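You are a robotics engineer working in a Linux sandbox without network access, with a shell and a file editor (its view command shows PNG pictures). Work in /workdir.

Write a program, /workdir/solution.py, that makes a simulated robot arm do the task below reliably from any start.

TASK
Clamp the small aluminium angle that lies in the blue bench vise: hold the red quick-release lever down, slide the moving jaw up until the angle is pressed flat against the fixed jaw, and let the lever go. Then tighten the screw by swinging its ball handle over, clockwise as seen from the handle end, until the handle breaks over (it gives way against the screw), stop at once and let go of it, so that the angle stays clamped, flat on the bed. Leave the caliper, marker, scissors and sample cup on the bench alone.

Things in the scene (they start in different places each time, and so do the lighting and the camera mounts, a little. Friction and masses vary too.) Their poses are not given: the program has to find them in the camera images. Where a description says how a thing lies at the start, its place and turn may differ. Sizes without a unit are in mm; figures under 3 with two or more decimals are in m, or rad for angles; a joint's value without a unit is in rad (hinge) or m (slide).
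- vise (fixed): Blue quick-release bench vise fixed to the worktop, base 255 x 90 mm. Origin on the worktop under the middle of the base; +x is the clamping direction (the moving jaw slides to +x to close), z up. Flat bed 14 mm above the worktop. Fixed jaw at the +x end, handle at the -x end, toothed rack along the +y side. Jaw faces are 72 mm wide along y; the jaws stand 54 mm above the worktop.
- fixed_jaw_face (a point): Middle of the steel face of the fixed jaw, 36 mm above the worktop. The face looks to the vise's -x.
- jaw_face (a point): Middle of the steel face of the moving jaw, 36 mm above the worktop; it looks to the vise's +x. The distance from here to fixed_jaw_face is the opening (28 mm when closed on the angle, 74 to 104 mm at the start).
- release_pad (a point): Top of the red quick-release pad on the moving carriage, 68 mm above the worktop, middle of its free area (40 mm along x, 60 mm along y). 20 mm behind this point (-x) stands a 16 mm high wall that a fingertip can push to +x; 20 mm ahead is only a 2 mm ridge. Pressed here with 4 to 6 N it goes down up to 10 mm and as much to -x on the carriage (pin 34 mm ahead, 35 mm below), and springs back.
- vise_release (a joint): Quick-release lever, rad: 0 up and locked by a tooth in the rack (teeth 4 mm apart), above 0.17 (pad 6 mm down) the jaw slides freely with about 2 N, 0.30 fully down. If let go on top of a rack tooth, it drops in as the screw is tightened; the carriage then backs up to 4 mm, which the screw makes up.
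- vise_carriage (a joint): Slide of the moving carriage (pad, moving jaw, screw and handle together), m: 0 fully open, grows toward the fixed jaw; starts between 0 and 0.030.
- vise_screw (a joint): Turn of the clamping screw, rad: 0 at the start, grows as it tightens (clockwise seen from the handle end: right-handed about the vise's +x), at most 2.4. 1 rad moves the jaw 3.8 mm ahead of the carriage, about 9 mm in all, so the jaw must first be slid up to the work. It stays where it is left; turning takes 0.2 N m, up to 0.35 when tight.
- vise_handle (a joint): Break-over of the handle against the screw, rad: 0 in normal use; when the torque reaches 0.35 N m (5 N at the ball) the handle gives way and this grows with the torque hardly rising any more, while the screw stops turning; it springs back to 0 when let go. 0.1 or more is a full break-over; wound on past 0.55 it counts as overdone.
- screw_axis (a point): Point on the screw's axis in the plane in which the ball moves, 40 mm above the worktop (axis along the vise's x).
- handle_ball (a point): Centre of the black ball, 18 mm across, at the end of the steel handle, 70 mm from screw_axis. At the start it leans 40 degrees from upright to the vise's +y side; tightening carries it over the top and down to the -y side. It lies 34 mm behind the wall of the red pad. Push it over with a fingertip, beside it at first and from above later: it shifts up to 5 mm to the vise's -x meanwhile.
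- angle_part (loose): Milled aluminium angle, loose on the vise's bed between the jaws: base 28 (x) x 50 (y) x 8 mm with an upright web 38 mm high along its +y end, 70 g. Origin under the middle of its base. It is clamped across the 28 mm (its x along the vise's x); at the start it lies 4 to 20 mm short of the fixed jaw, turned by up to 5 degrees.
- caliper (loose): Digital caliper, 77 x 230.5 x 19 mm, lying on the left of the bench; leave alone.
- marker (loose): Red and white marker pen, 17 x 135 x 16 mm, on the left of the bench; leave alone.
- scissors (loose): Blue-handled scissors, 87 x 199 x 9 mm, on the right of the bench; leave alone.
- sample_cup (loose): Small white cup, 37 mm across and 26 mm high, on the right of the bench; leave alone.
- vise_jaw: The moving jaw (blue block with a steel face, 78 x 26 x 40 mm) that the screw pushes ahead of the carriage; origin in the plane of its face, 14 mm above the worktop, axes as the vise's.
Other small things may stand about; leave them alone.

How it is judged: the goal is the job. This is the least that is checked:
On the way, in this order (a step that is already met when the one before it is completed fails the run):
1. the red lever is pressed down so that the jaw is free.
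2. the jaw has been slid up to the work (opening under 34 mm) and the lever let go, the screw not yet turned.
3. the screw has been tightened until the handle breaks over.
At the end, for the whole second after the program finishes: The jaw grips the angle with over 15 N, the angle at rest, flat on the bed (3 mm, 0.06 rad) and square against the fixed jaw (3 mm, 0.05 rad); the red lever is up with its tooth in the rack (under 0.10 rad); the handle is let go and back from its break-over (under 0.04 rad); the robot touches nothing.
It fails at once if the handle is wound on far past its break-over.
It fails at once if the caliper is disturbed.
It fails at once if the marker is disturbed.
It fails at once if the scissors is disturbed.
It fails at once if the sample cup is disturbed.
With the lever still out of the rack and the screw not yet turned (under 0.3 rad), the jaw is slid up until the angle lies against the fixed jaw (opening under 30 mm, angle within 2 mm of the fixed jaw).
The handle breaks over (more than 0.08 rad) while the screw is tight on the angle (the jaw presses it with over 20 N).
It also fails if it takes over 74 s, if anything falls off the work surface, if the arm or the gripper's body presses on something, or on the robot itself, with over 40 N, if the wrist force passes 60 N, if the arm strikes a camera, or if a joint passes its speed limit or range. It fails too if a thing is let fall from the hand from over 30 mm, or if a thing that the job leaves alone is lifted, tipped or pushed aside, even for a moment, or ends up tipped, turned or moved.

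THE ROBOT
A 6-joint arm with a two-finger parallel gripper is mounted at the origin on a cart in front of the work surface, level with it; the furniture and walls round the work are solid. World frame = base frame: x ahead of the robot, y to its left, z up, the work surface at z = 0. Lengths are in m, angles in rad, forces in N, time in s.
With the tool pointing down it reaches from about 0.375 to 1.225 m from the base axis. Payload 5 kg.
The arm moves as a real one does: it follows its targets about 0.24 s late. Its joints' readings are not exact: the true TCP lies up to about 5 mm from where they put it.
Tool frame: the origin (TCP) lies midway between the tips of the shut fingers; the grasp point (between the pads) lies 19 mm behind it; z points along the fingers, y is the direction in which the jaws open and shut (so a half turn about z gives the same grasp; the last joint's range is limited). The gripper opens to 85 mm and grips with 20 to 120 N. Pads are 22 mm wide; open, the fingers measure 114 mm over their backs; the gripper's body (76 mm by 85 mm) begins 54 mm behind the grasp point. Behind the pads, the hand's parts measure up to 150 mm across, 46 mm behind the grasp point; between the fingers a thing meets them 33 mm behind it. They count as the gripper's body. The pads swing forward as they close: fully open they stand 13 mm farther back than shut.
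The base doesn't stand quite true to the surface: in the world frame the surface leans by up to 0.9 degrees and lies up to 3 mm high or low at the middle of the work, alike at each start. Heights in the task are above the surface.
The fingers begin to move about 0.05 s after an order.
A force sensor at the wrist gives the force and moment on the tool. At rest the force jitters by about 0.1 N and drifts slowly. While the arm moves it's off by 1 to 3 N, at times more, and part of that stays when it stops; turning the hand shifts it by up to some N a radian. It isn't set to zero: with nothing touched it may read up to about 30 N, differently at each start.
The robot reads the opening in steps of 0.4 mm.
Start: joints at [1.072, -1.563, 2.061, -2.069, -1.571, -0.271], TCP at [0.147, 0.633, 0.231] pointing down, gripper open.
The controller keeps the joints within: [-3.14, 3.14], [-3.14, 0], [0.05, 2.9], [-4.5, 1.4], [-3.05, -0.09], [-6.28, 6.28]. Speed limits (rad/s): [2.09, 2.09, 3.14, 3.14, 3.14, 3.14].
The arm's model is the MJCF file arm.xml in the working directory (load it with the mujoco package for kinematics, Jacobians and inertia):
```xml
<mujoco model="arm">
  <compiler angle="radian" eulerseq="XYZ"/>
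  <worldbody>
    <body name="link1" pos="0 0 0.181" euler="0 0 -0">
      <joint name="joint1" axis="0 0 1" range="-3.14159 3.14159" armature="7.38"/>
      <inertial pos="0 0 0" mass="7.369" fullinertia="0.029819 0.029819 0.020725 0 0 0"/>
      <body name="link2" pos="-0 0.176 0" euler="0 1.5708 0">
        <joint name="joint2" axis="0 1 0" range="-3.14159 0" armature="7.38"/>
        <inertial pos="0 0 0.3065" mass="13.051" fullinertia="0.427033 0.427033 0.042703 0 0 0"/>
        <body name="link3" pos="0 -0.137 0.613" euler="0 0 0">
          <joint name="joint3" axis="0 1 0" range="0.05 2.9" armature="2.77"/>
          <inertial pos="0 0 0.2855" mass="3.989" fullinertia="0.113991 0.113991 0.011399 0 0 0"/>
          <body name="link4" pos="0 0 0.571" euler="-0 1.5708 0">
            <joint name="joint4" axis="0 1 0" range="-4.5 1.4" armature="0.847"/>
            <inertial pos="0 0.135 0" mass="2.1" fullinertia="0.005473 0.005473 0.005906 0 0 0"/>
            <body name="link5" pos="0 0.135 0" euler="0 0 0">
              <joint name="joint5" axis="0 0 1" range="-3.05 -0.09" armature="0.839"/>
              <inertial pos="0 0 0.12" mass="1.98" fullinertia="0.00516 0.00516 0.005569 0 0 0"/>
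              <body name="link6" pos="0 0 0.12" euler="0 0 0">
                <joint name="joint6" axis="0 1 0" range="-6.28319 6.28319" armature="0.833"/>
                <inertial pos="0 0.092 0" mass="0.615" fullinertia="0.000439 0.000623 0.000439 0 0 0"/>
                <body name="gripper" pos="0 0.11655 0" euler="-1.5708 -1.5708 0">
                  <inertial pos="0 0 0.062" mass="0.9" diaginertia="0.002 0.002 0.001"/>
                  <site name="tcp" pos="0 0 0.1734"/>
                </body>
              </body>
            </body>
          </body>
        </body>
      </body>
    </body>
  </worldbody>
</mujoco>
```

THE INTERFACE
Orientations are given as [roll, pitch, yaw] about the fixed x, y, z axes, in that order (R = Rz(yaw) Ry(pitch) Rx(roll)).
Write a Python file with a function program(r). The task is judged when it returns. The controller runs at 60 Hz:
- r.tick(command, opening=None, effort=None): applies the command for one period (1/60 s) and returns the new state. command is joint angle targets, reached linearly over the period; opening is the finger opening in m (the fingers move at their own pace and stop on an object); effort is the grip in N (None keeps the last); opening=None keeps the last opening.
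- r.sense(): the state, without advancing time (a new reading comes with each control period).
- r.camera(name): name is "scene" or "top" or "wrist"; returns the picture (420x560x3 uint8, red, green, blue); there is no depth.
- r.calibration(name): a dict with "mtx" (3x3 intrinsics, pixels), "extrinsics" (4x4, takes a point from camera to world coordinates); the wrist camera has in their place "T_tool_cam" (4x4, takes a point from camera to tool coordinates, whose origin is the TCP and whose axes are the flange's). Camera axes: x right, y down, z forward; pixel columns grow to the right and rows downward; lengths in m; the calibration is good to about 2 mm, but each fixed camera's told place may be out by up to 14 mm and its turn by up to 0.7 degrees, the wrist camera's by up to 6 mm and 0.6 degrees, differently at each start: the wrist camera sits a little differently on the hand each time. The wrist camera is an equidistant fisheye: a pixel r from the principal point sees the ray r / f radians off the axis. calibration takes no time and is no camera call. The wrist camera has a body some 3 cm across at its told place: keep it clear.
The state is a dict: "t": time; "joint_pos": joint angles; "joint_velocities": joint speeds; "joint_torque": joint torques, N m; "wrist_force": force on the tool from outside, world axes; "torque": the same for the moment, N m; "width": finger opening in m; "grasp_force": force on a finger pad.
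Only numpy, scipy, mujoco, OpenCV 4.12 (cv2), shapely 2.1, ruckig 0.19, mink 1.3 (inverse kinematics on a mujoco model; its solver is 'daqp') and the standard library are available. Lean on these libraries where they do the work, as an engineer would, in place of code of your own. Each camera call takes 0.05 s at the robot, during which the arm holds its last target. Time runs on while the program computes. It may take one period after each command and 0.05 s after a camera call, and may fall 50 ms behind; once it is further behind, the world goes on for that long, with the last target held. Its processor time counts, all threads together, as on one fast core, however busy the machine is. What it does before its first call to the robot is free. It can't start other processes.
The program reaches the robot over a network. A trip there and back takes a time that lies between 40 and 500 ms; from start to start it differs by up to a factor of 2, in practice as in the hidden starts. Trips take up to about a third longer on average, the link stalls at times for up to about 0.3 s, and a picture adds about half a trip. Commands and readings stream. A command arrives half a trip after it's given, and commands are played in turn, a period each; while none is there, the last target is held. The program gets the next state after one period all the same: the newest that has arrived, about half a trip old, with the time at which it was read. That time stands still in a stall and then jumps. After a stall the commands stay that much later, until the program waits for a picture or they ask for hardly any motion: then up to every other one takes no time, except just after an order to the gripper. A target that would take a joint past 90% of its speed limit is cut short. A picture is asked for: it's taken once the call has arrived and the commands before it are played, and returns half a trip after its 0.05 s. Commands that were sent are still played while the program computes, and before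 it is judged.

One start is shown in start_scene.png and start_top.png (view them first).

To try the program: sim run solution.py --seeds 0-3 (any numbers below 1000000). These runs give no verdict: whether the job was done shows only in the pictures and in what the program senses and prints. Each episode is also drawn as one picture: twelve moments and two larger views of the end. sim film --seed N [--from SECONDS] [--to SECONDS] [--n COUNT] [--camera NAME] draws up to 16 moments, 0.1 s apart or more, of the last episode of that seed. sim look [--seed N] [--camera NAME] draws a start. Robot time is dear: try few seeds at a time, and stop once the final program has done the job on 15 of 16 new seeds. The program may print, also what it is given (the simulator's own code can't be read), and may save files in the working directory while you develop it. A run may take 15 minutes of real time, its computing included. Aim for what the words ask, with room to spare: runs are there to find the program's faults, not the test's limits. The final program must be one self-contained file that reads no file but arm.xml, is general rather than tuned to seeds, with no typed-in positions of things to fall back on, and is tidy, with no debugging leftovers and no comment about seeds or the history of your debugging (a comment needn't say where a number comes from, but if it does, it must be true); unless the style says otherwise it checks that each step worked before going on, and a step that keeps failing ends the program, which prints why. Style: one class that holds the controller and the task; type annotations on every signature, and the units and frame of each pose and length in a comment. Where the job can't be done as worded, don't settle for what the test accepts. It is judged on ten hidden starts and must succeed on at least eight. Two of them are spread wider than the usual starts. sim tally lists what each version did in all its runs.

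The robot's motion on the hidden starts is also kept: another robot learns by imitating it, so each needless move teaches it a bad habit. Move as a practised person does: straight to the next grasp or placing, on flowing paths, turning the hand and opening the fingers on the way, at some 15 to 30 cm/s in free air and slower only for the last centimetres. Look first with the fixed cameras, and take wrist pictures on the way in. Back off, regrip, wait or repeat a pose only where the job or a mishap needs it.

View /workdir/start_scene.png

View /workdir/start_top.png

```bash
cd /workdir; ls -la; sim --help; sim run --help; sim look --help; sim film --help; nproc; python -V
```

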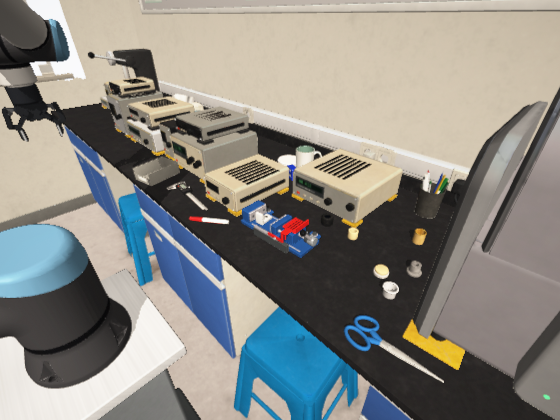

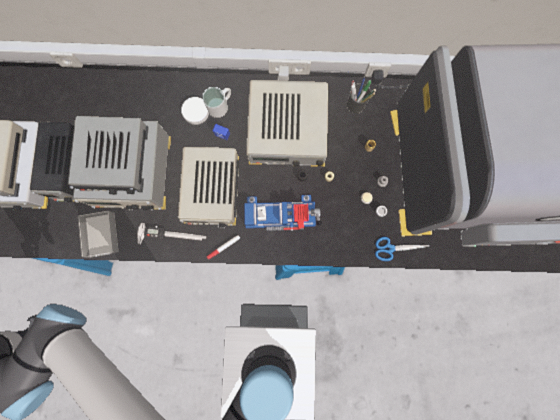

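```text
total 672
drwxr-xr-x  3 agent agent   4096 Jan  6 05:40 .
drwxr-xr-x 23 root  root    4096 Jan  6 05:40 ..
-rw-r--r--  1 agent agent   1916 Jan  1  1970 arm.xml
drwxr-xr-x  2 agent agent   4096 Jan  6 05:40 pics
-rw-r--r--  1 agent agent 300761 Jan  1  1970 start_scene.png
-rw-r--r--  1 agent agent 364809 Jan  1  1970 start_top.png
usage: sim [-h] {run,look,film,tally} ...

positional arguments:
  {run,look,film,tally}

options:
  -h, --help            show this help message and exit
usage: sim run [-h] [--seeds SEEDS] [--film] program

positional arguments:
  program

options:
  -h, --help     show this help message and exit
  --seeds SEEDS
  --film
usage: sim look [-h] [--seed SEED] [--camera CAMERA]

options:
  -h, --help       show this help message and exit
  --seed SEED
  --camera CAMERA
usage: sim film [-h] [--seed SEED] [--from START] [--to STOP] [--n N]
                [--camera CAMERA]

options:
  -h, --help       show this help message and exit
  --seed SEED
  --from START
  --to STOP
  --n N
  --camera CAMERA
4
Python 3.13.15
```

```bash
cd /workdir; mkdir -p dev; cat > dev/probe0.py <<'E'
import numpy as np, cv2, pickle, time
def program(r):
    s=r.sense(); print(s)
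    d={}
    for n in ("scene","top","wrist"):
        d[n]=(r.camera(n), r.calibration(n)); print(n, d[n][1], r.sense()['t'])
    d['s']=s
    pickle.dump(d,open(f'dev/p0_{int(time.time()*1000)}.pkl','wb'))
E
sim run dev/probe0.py --seeds 0-0; for s in 1 2 3 4 5 6 7 8; do sim look --seed $s --camera top; done; ls pics dev; sim tally
```

```text
seed 0: ran (1.82 s)
  peaks (forces smoothed over 0.04 s; joint_speed as a share of its limit): {'wrist_N': 0.03, 'joint_speed': 0.0}
  printed:
    {'t': 0.0, 'joint_pos': array([ 1.07199325, -1.5633036 ,  2.06121277, -2.06879745, -1.5708002 ,
           -0.27101751]), 'joint_velocities': array([ 1.20120055e-03, -6.99375889e-04, -2.34235261e-03, -1.18939729e-03,
           -2.10889635e-03,  4.34187351e-05]), 'joint_torque': array([-1.05221539e-01, -4.24664812e+01, -4.12371549e+01, -4.11120152e+00,
           -2.18232508e-02,  9.03627888e-03]), 'wrist_force': array([  6.37245289,  12.4101429 , -20.79734117]), 'torque': array([ 0.33183775, -0.39552432, -0.13344975]), 'grasp_force': 0.0, 'width': 0.0852}
    scene {'mtx': array([[295.36346553,   0.        , 280.31299281],
           [  0.        , 295.36346553, 209.21524587],
           [  0.        ,   0.        ,   1.        ]]), 'extrinsics': array([[ 0.73595947, -0.41767219,  0.53283544,  0.06215308],
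           [-0.67579491, -0.40577184,  0.61534579, -0.58343967],
           [-0.0408032 , -0.81295704, -0.58089237,  0.57784723],
           [ 0.        ,  0.        ,  0.        ,  1.        ]])} 0.1333
    top {'mtx': array([[379.30344486,   0.        , 286.31504994],
           [  0.        , 379.30344486, 212.85090763],
           [  0.        ,   0.        ,   1.        ]]), 'extrinsics': array([[-0.00306004, -0.99108825,  0.13317174,  0.36500443],
           [-0.99997616,  0.00385701,  0.00572694, -0.0405155 ],
           [-0.00618954, -0.13315104, -0.99107643,  1.39156697],
           [ 0.        ,  0.        ,  0.        ,  1.        ]])} 0.2667
    wrist {'mtx': array([[325.1922621 ,   0.        , 276.27605708],
           [  0.        , 325.1922621 , 208.27402719],
           [  0.        ,   0.        ,   1.        ]]), 'T_tool_cam': array([[ 5.84313763e-05, -9.49285990e-01, -3.14413907e-01,
             8.08750330e-02],
           [ 9.99999994e-01,  2.55022019e-05,  1.08845354e-04,
             1.37611136e-02],
           [-9.53071226e-05, -3.14413911e-01,  9.49285986e-01,
            -1.42891029e-01],
           [ 0.00000000e+00,  0.00000000e+00,  0.00000000e+00,
             1.00000000e+00]])} 0.4833
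1 run
picture: /workdir/pics/look_1.png
picture: /workdir/pics/look_2.png
picture: /workdir/pics/look_3.png
picture: /workdir/pics/look_4.png
picture: /workdir/pics/look_5.png
picture: /workdir/pics/look_6.png
picture: /workdir/pics/look_7.png
picture: /workdir/pics/look_8.png
dev:
p0_1799214053289.pkl
probe0.py

pics:
look_1.png
look_2.png
look_3.png
look_4.png
look_5.png
look_6.png
look_7.png
look_8.png
version 1, dev/probe0.py: 1 runs, on seeds 0; peak wrist force 0 N, highest fall 0 mm, largest shift of a thing to be left alone 0 mm
The program as it stands hasn't run.
```

```bash
cd /workdir; python -c "
import cv2,numpy as np,pickle,glob
ims=[cv2.imread(f'pics/look_{i}.png') for i in range(1,9)];print(ims[0].shape)
c=[cv2.resize(i[140:280,190:380],None,fx=2.6,fy=2.6,interpolation=cv2.INTER_CUBIC) for i in ims]
c.append(np.zeros_like(c[0]))
cv2.imwrite('dev/m.png',np.vstack([np.hstack(c[i:i+3]) for i in (0,3,6)]))
d=pickle.load(open(glob.glob('dev/p0*pkl')[0],'rb'))
a=cv2.resize(d['scene'][0][180:280,220:350],None,fx=6,fy=6,interpolation=cv2.INTER_CUBIC)
b=cv2.resize(d['top'][0][170:270,220:350],None,fx=6,fy=6,interpolation=cv2.INTER_CUBIC)
w=cv2.resize(d['wrist'][0],(780,600))
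cv2.imwrite('dev/m2.png',np.vstack([np.hstack([a,b]),np.hstack([w,w*0])])[...,::-1])
"
```

View /workdir/dev/m.png

View /workdir/dev/m2.png

```text
(420, 560, 3)
```

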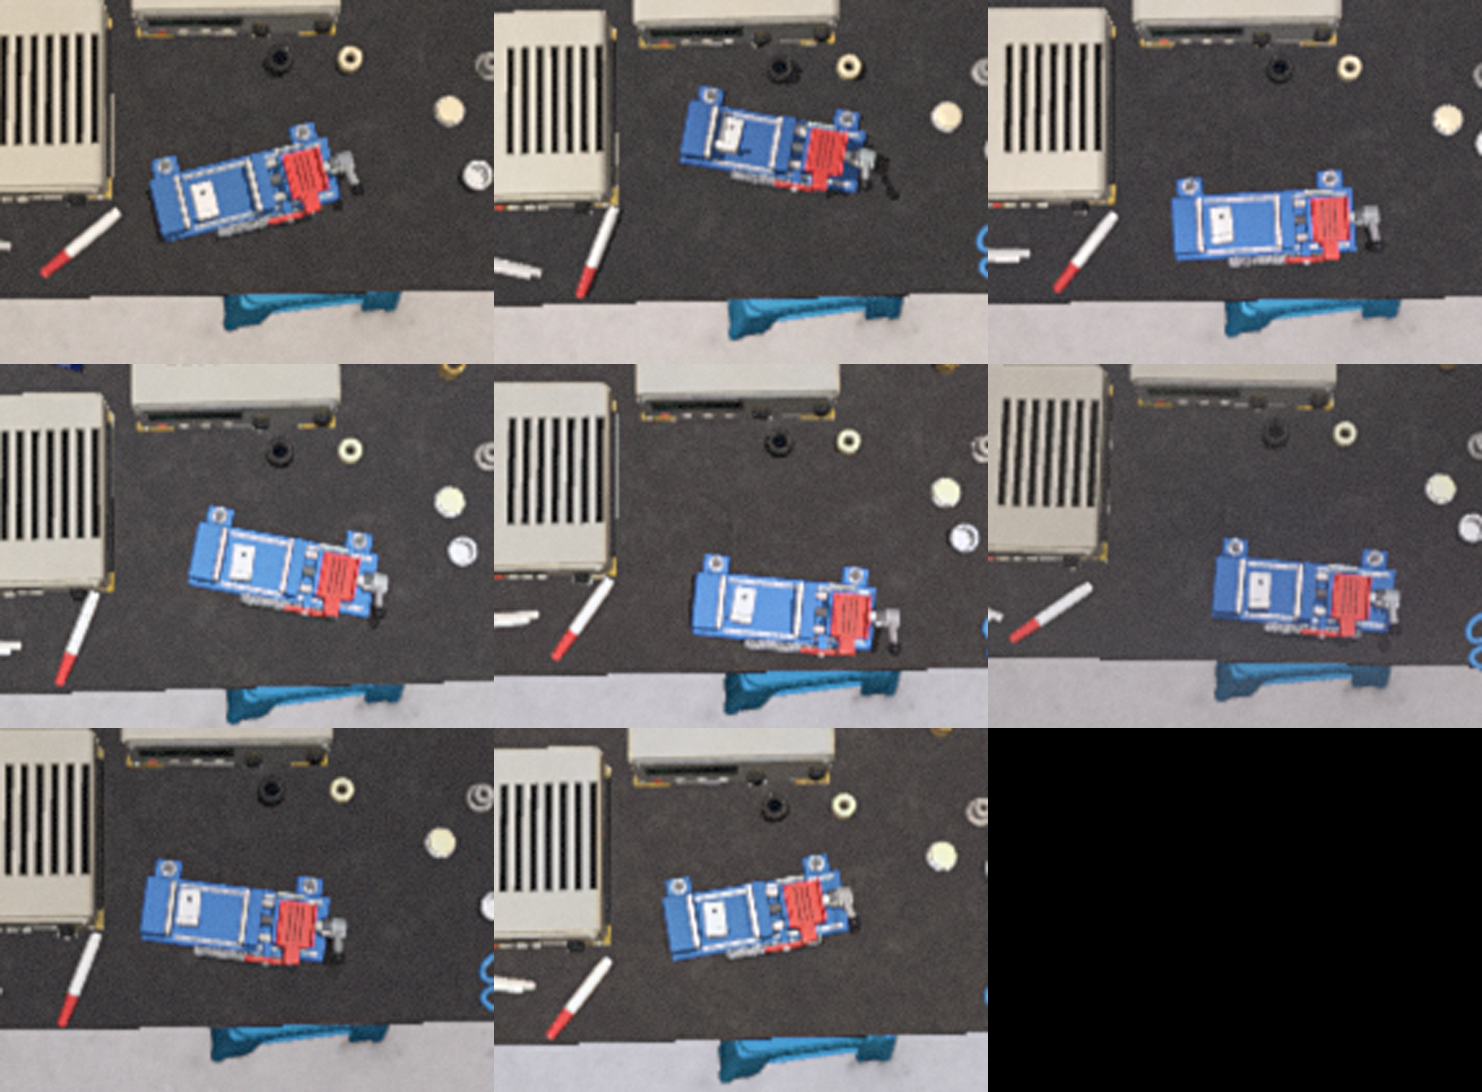

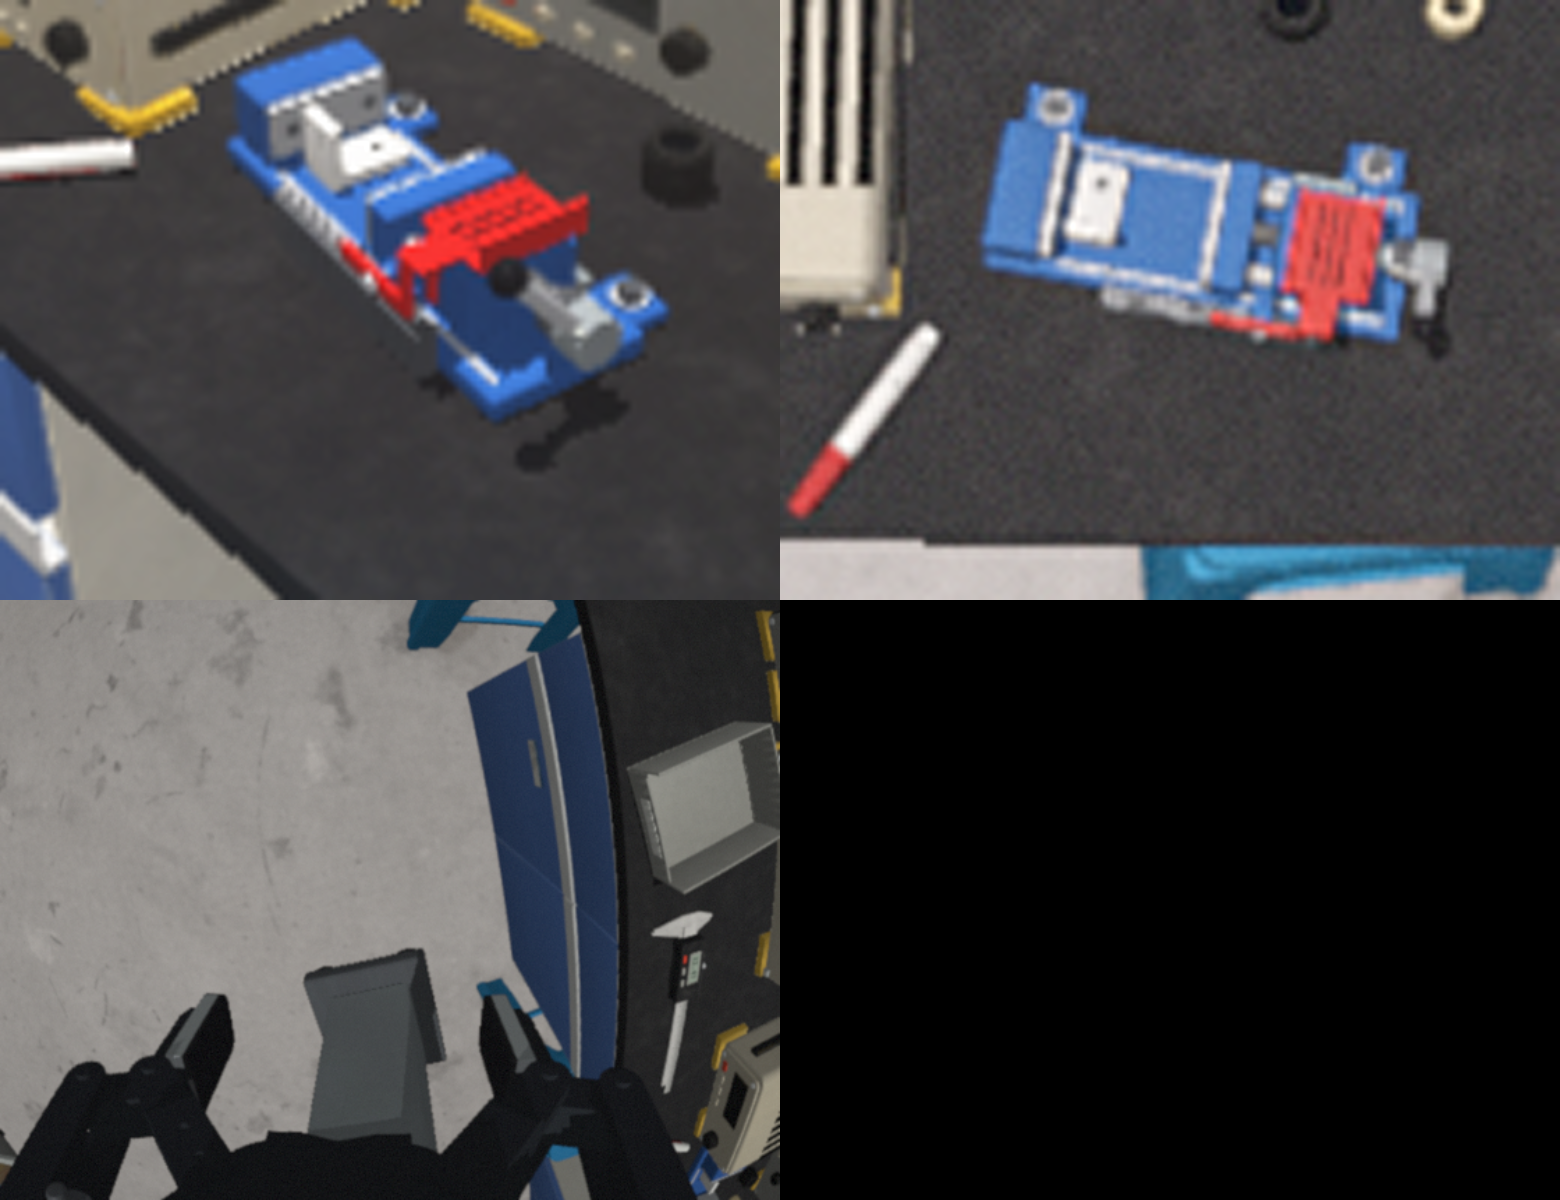

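```bash
cd /workdir; cat > dev/base.py <<'E'
import numpy as np, cv2, pickle, time, mujoco
from scipy.spatial.transform import Rotation as Rot
M=mujoco.MjModel.from_xml_path('/workdir/arm.xml'); D=mujoco.MjData(M)
def fk(q):
    D.qpos[:]=q; mujoco.mj_kinematics(M,D); T=np.eye(4); T[:3,:3]=D.site_xmat[0].reshape(3,3); T[:3,3]=D.site_xpos[0]; return T
def ik(p,R,q):
    q=np.array(q,float)
    for _ in range(20):
        T=fk(q); mujoco.mj_comPos(M,D); e=np.r_[p-T[:3,3],Rot.from_matrix(R@T[:3,:3].T).as_rotvec()]
        if abs(e).max()<1e-6:break
        J=np.zeros((6,6)); mujoco.mj_jacSite(M,D,J[:3],J[3:],0); q+=np.linalg.solve(J,e)
    return q
def down(yaw): return Rot.from_euler('xyz',[np.pi,0,yaw]).as_matrix()
E
cat dev/base.py > dev/probe1.py; cat >> dev/probe1.py <<'E'
def program(r):
    s=r.sense(); q=s['joint_pos'].copy(); log=[]; pics=[]
    cal={n:r.calibration(n) for n in ("scene","top","wrist")}
    top=r.camera('top'); pics.append(('top',top,r.sense())); pics.append(('scene',r.camera('scene'),r.sense())); pics.append(('wrist',r.camera('wrist'),r.sense()))
    h=top.astype(int); red=((h[...,0]>1.8*h[...,1])&(h[...,0]>1.8*h[...,2])&(h[...,0]>90)).astype('u1')
    n,l,st,c=cv2.connectedComponentsWithStats(red); i=1+st[1:,4].argmax()
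    E=cal['top']['extrinsics']; d=E[:3,:3]@np.linalg.solve(cal['top']['mtx'],[*c[i],1]); pad=E[:3,3]+d*(0.068-E[2,3])/d[2]
    print(pad, fk(q))
    T=fk(q); cur=[T[:3,3].copy(),np.arctan2(T[1,0],T[0,0]),q]
    def go(p,yaw,dur,op,hold=45):
        n=int(dur*60); p0,y0,q=cur
        for k in range(1,n+1+hold):
            u=min(k/n,1); u=u**3*(10-15*u+6*u*u)
            q=ik(p0+(p-p0)*u,down(y0+(yaw-y0)*u),q); s=r.tick(q,op); log.append((q,s))
        cur[:]=p,yaw,q
        pics.append(('wrist',r.camera('wrist'),r.sense()))
    go(pad+[0,0,.13],np.pi/2,3.5,0.0)
    go(pad+[0,0,.07],np.pi/2,1,0.0)
    go(pad+[-.06,0.0,.07],np.pi/2,1,0.0)
    go(pad+[.06,0.0,.07],np.pi/2,1.2,0.0)
    go(pad+[0,0.07,.07],np.pi/2,1.2,0.085)
    go(pad+[0,-0.08,.08],np.pi/2,1.2,0.0)
    pics.append(('scene',r.camera('scene'),r.sense()))
    go(pad+[-0.05,0.04,.08],np.pi,1.8,0.0)
    pickle.dump(dict(cal=cal,pics=pics,log=log),open('dev/p1.pkl','wb'))
E
sim run dev/probe1.py --seeds 0-0; python -c "
import cv2,numpy as np,pickle
d=pickle.load(open('dev/p1.pkl','rb'))
c=[p[1] for p in d['pics'][2:]]
cv2.imwrite('dev/m.png',np.vstack([np.hstack(c[i:i+3]) for i in (0,3,6)])[...,::-1])
"
```

View /workdir/dev/m.png

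```text
seed 0: ran (19.37 s)
  peaks (forces smoothed over 0.04 s; joint_speed as a share of its limit): {'wrist_N': 0.71, 'joint_speed': 0.51}
  printed:
    [ 0.53875578 -0.11637182  0.068     ] [[ 2.25817268e-01  9.74169677e-01  4.74545064e-05  1.46803710e-01]
     [ 9.74169675e-01 -2.25817271e-01  7.16110333e-05  6.33216443e-01]
     [ 8.04773443e-05  3.00577332e-05 -9.99999996e-01  2.31337415e-01]
     [ 0.00000000e+00  0.00000000e+00  0.00000000e+00  1.00000000e+00]]
seed 0 drawn, picture: /workdir/pics/film_2_0.png
1 run
```

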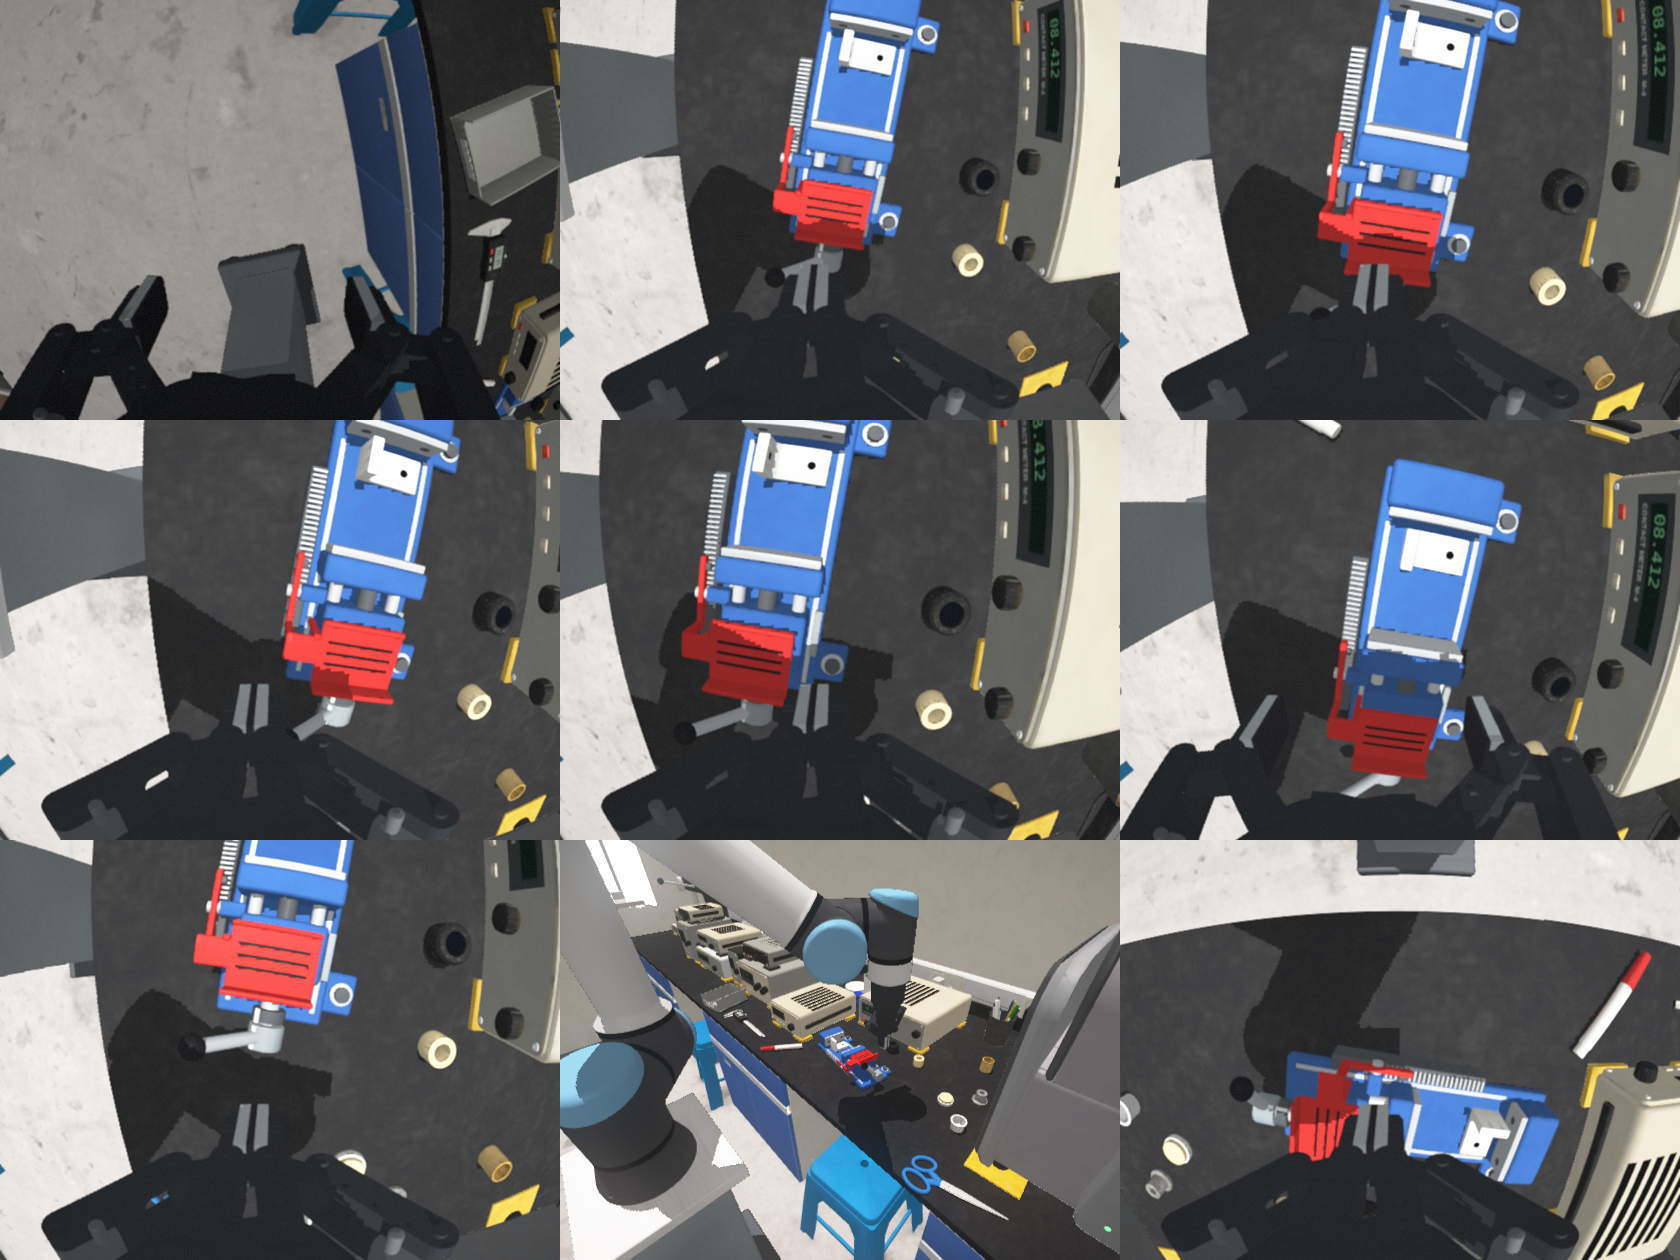

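```bash
cd /workdir; cat > dev/a1.py <<'E'
from base import *
d=pickle.load(open('/workdir/dev/p1.pkl','rb'))
c=[p[1] for p in d['pics'][2:]]
up=lambda i,x0,y0,w,h,f:cv2.resize(c[i][y0:y0+h,x0:x0+w],None,fx=f,fy=f,interpolation=cv2.INTER_CUBIC)
cv2.imwrite('/workdir/dev/m.png',np.hstack([up(2,180,0,220,340,4),up(5,190,20,220,340,4)])[...,::-1])
cv2.imwrite('/workdir/dev/m2.png',np.vstack([up(8,100,190,360,160,4),np.hstack([up(6,180,60,180,260,4),up(4,100,120,180,260,4)])])[...,::-1])
try:
    import matplotlib; matplotlib.use('Agg'); import matplotlib.pyplot as P
    L=d['log']; t=np.array([s['t'] for q,s in L]); f,a=P.subplots(5,1,figsize=(15,13))
    a[0].plot(t,[s['wrist_force']-L[0][1]['wrist_force'] for q,s in L]); a[1].plot(t,[s['torque']-L[0][1]['torque'] for q,s in L])
    a[2].plot(t,[fk(s['joint_pos'])[:3,3] for q,s in L]); a[2].plot(t,[fk(q)[:3,3] for q,s in L],':'); a[3].plot(t,[s['width'] for q,s in L])
    a[4].plot(t,[fk(s['joint_pos'])[:3,3]-fk(q)[:3,3] for q,s in L]); a[4].set_ylim(-.003,.003)
    for x in a:x.grid()
    P.tight_layout();P.savefig('/workdir/dev/m3.png')
except Exception as e: print(e)
print([p[2]['t'] for p in d['pics']])
E
python dev/a1.py
```

View /workdir/dev/m.png

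View /workdir/dev/m2.png

View /workdir/dev/m3.png

```text
No module named 'matplotlib'
[0.1333, 0.2667, 0.4833, 4.9083, 6.8333, 8.7583, 10.8917, 13.0083, 15.1333, 15.3083, 18.025]
```

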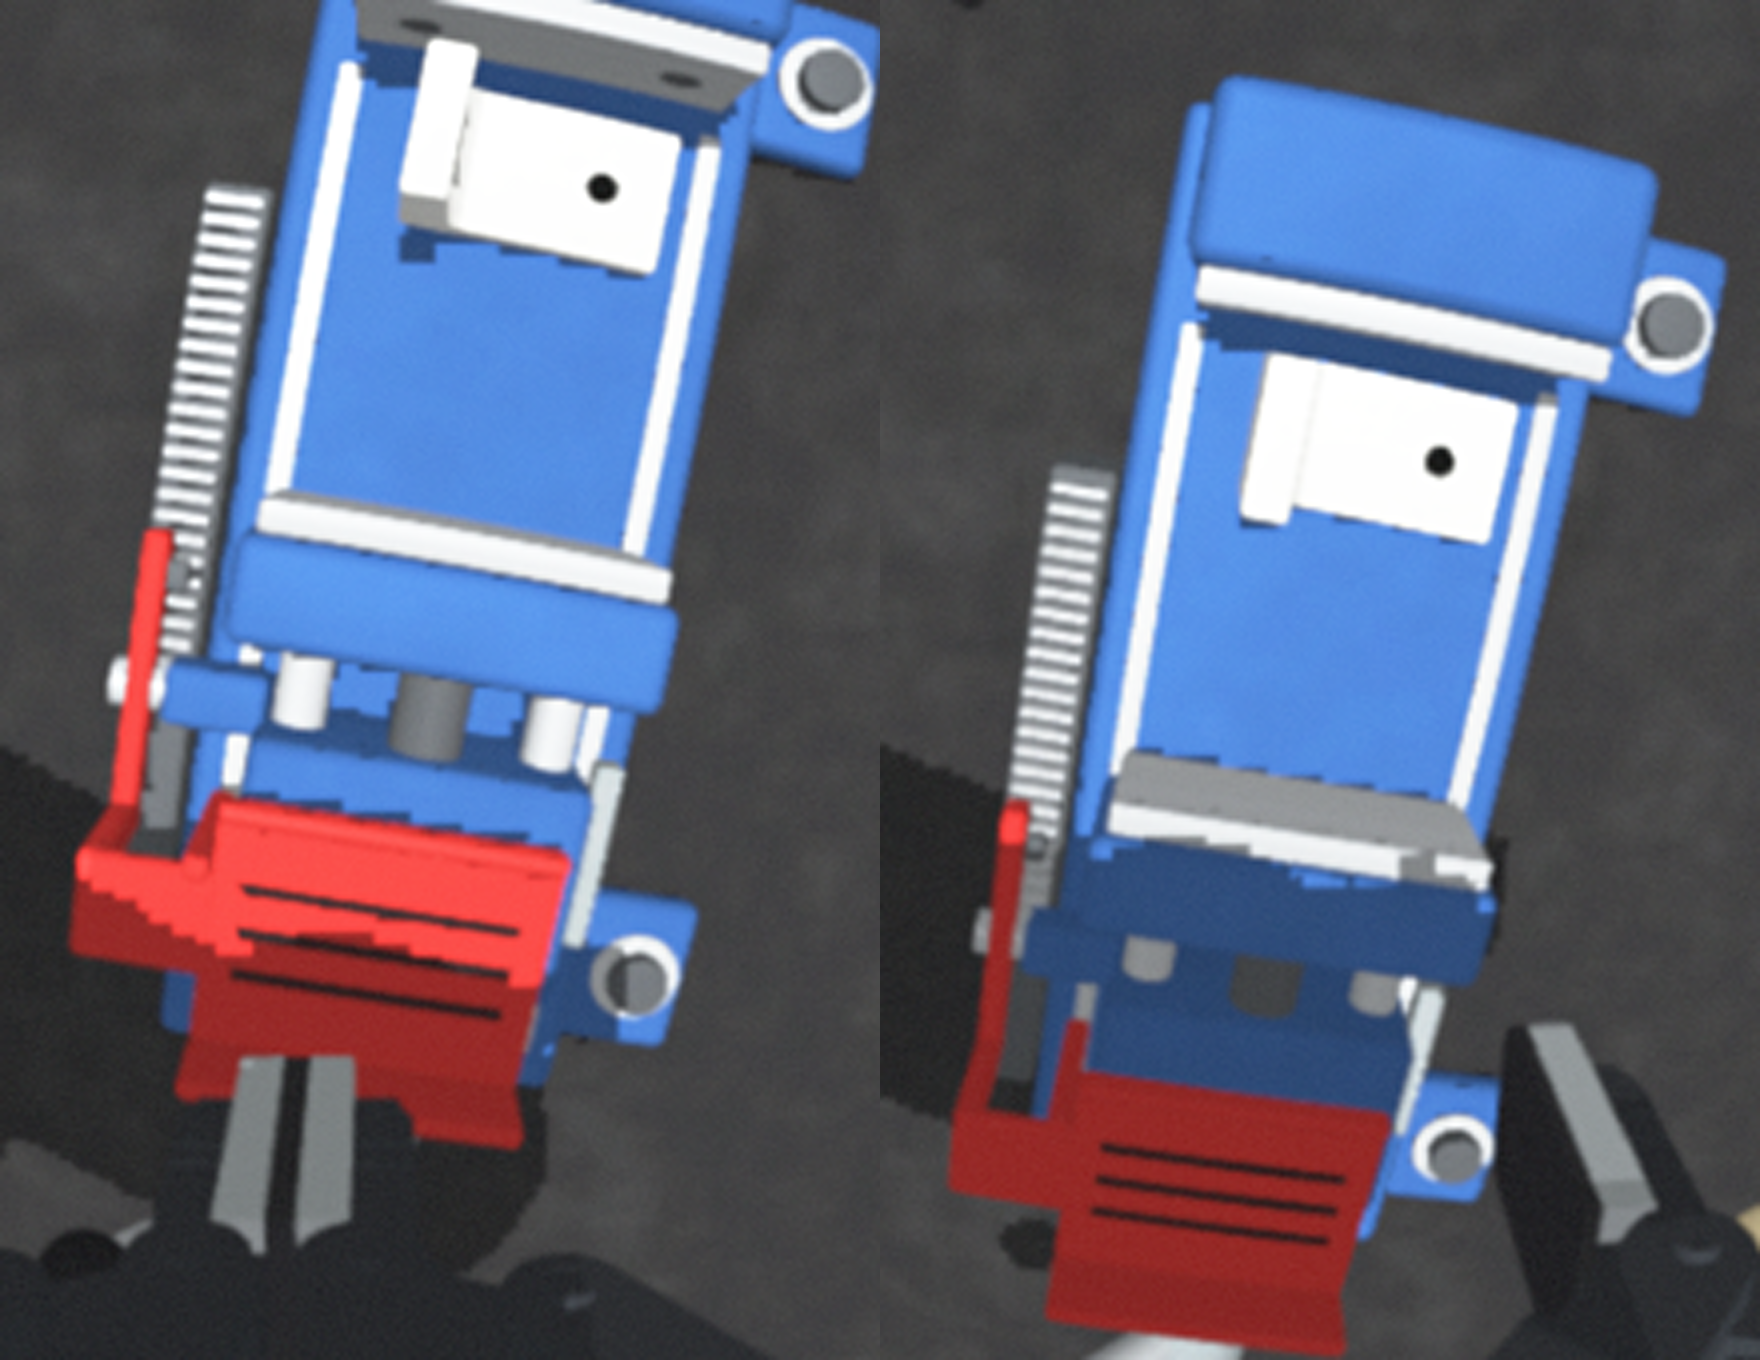

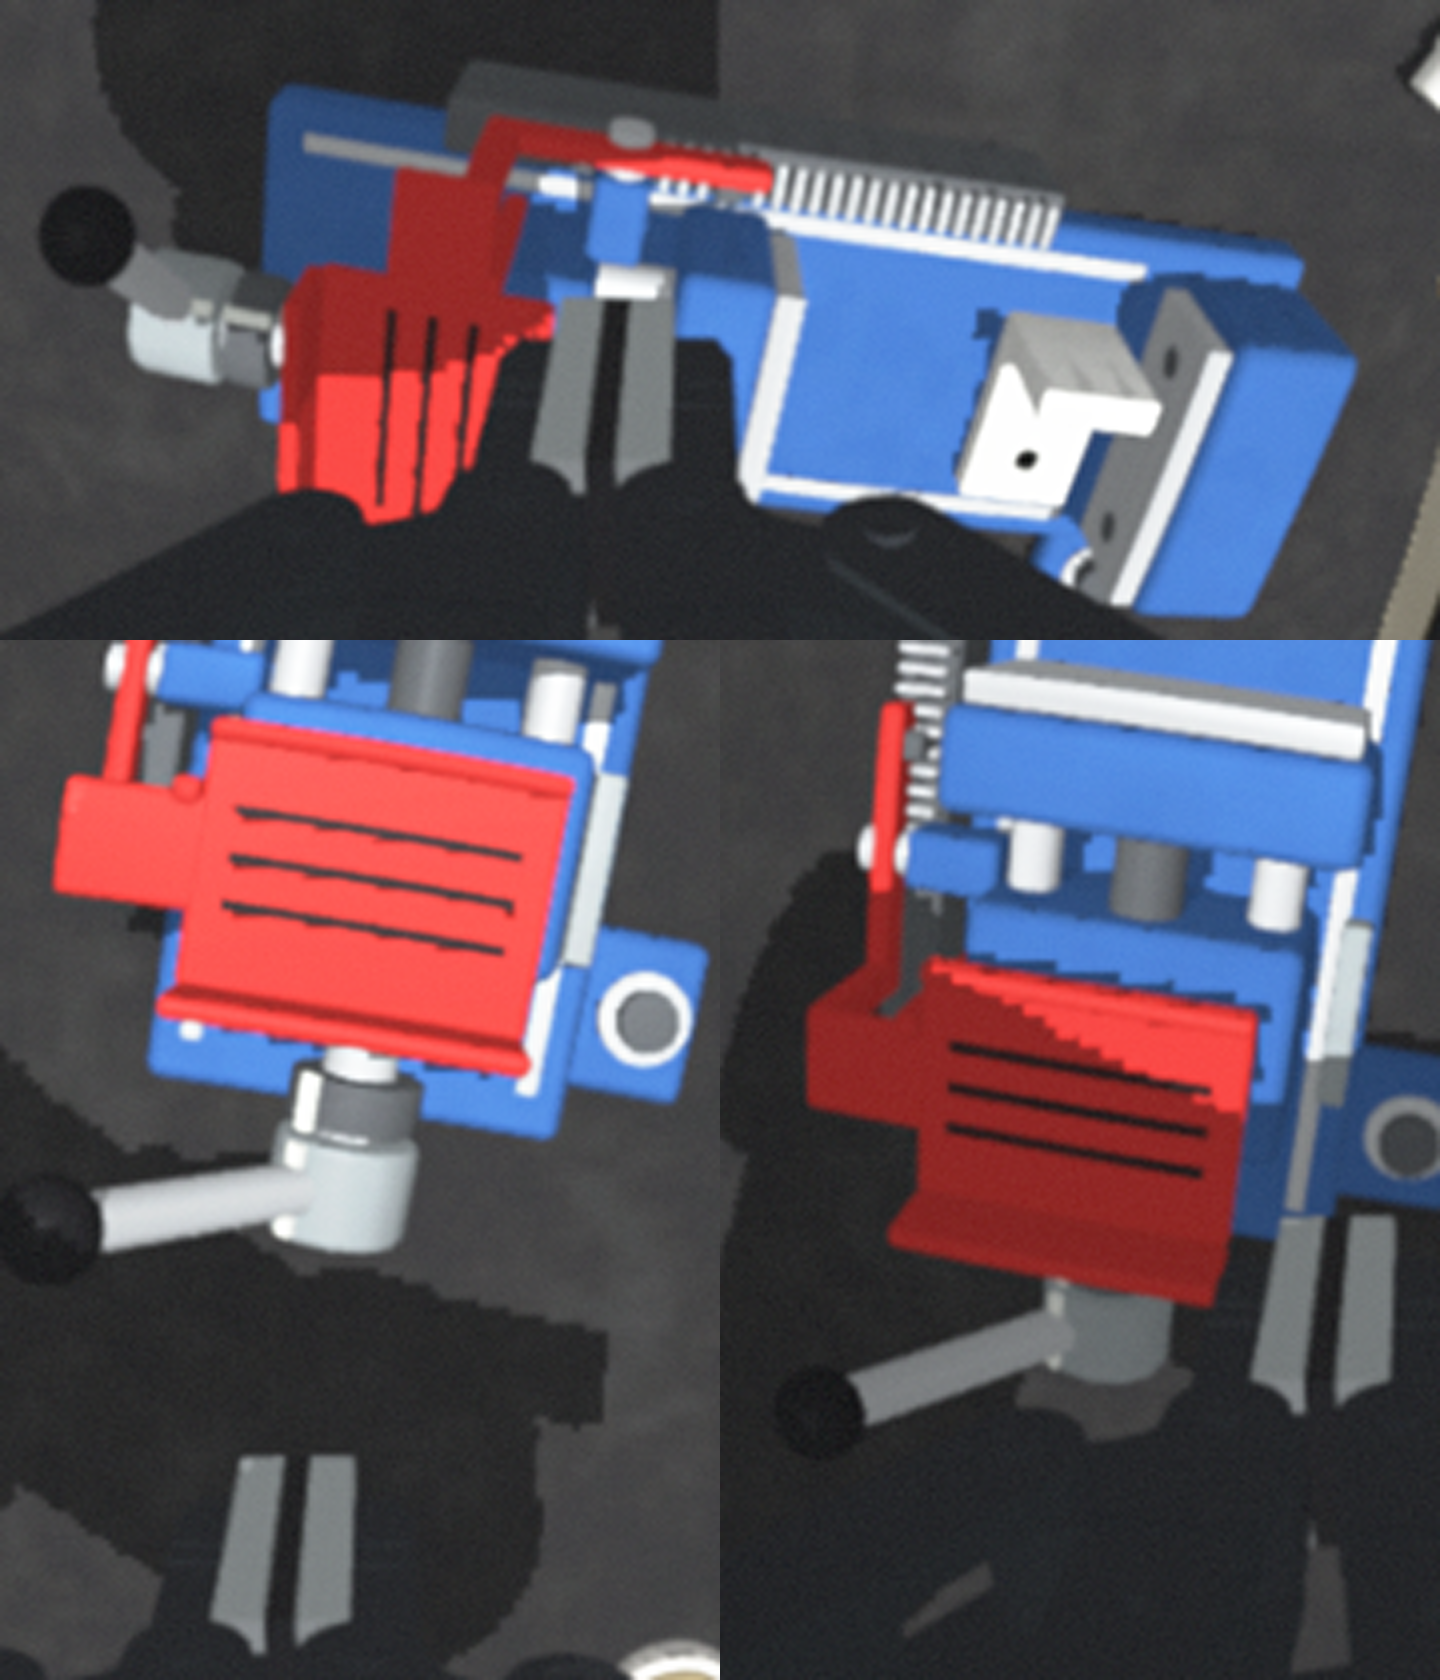

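```text
The path /workdir/dev/m3.png does not exist. Please provide a valid path.
```

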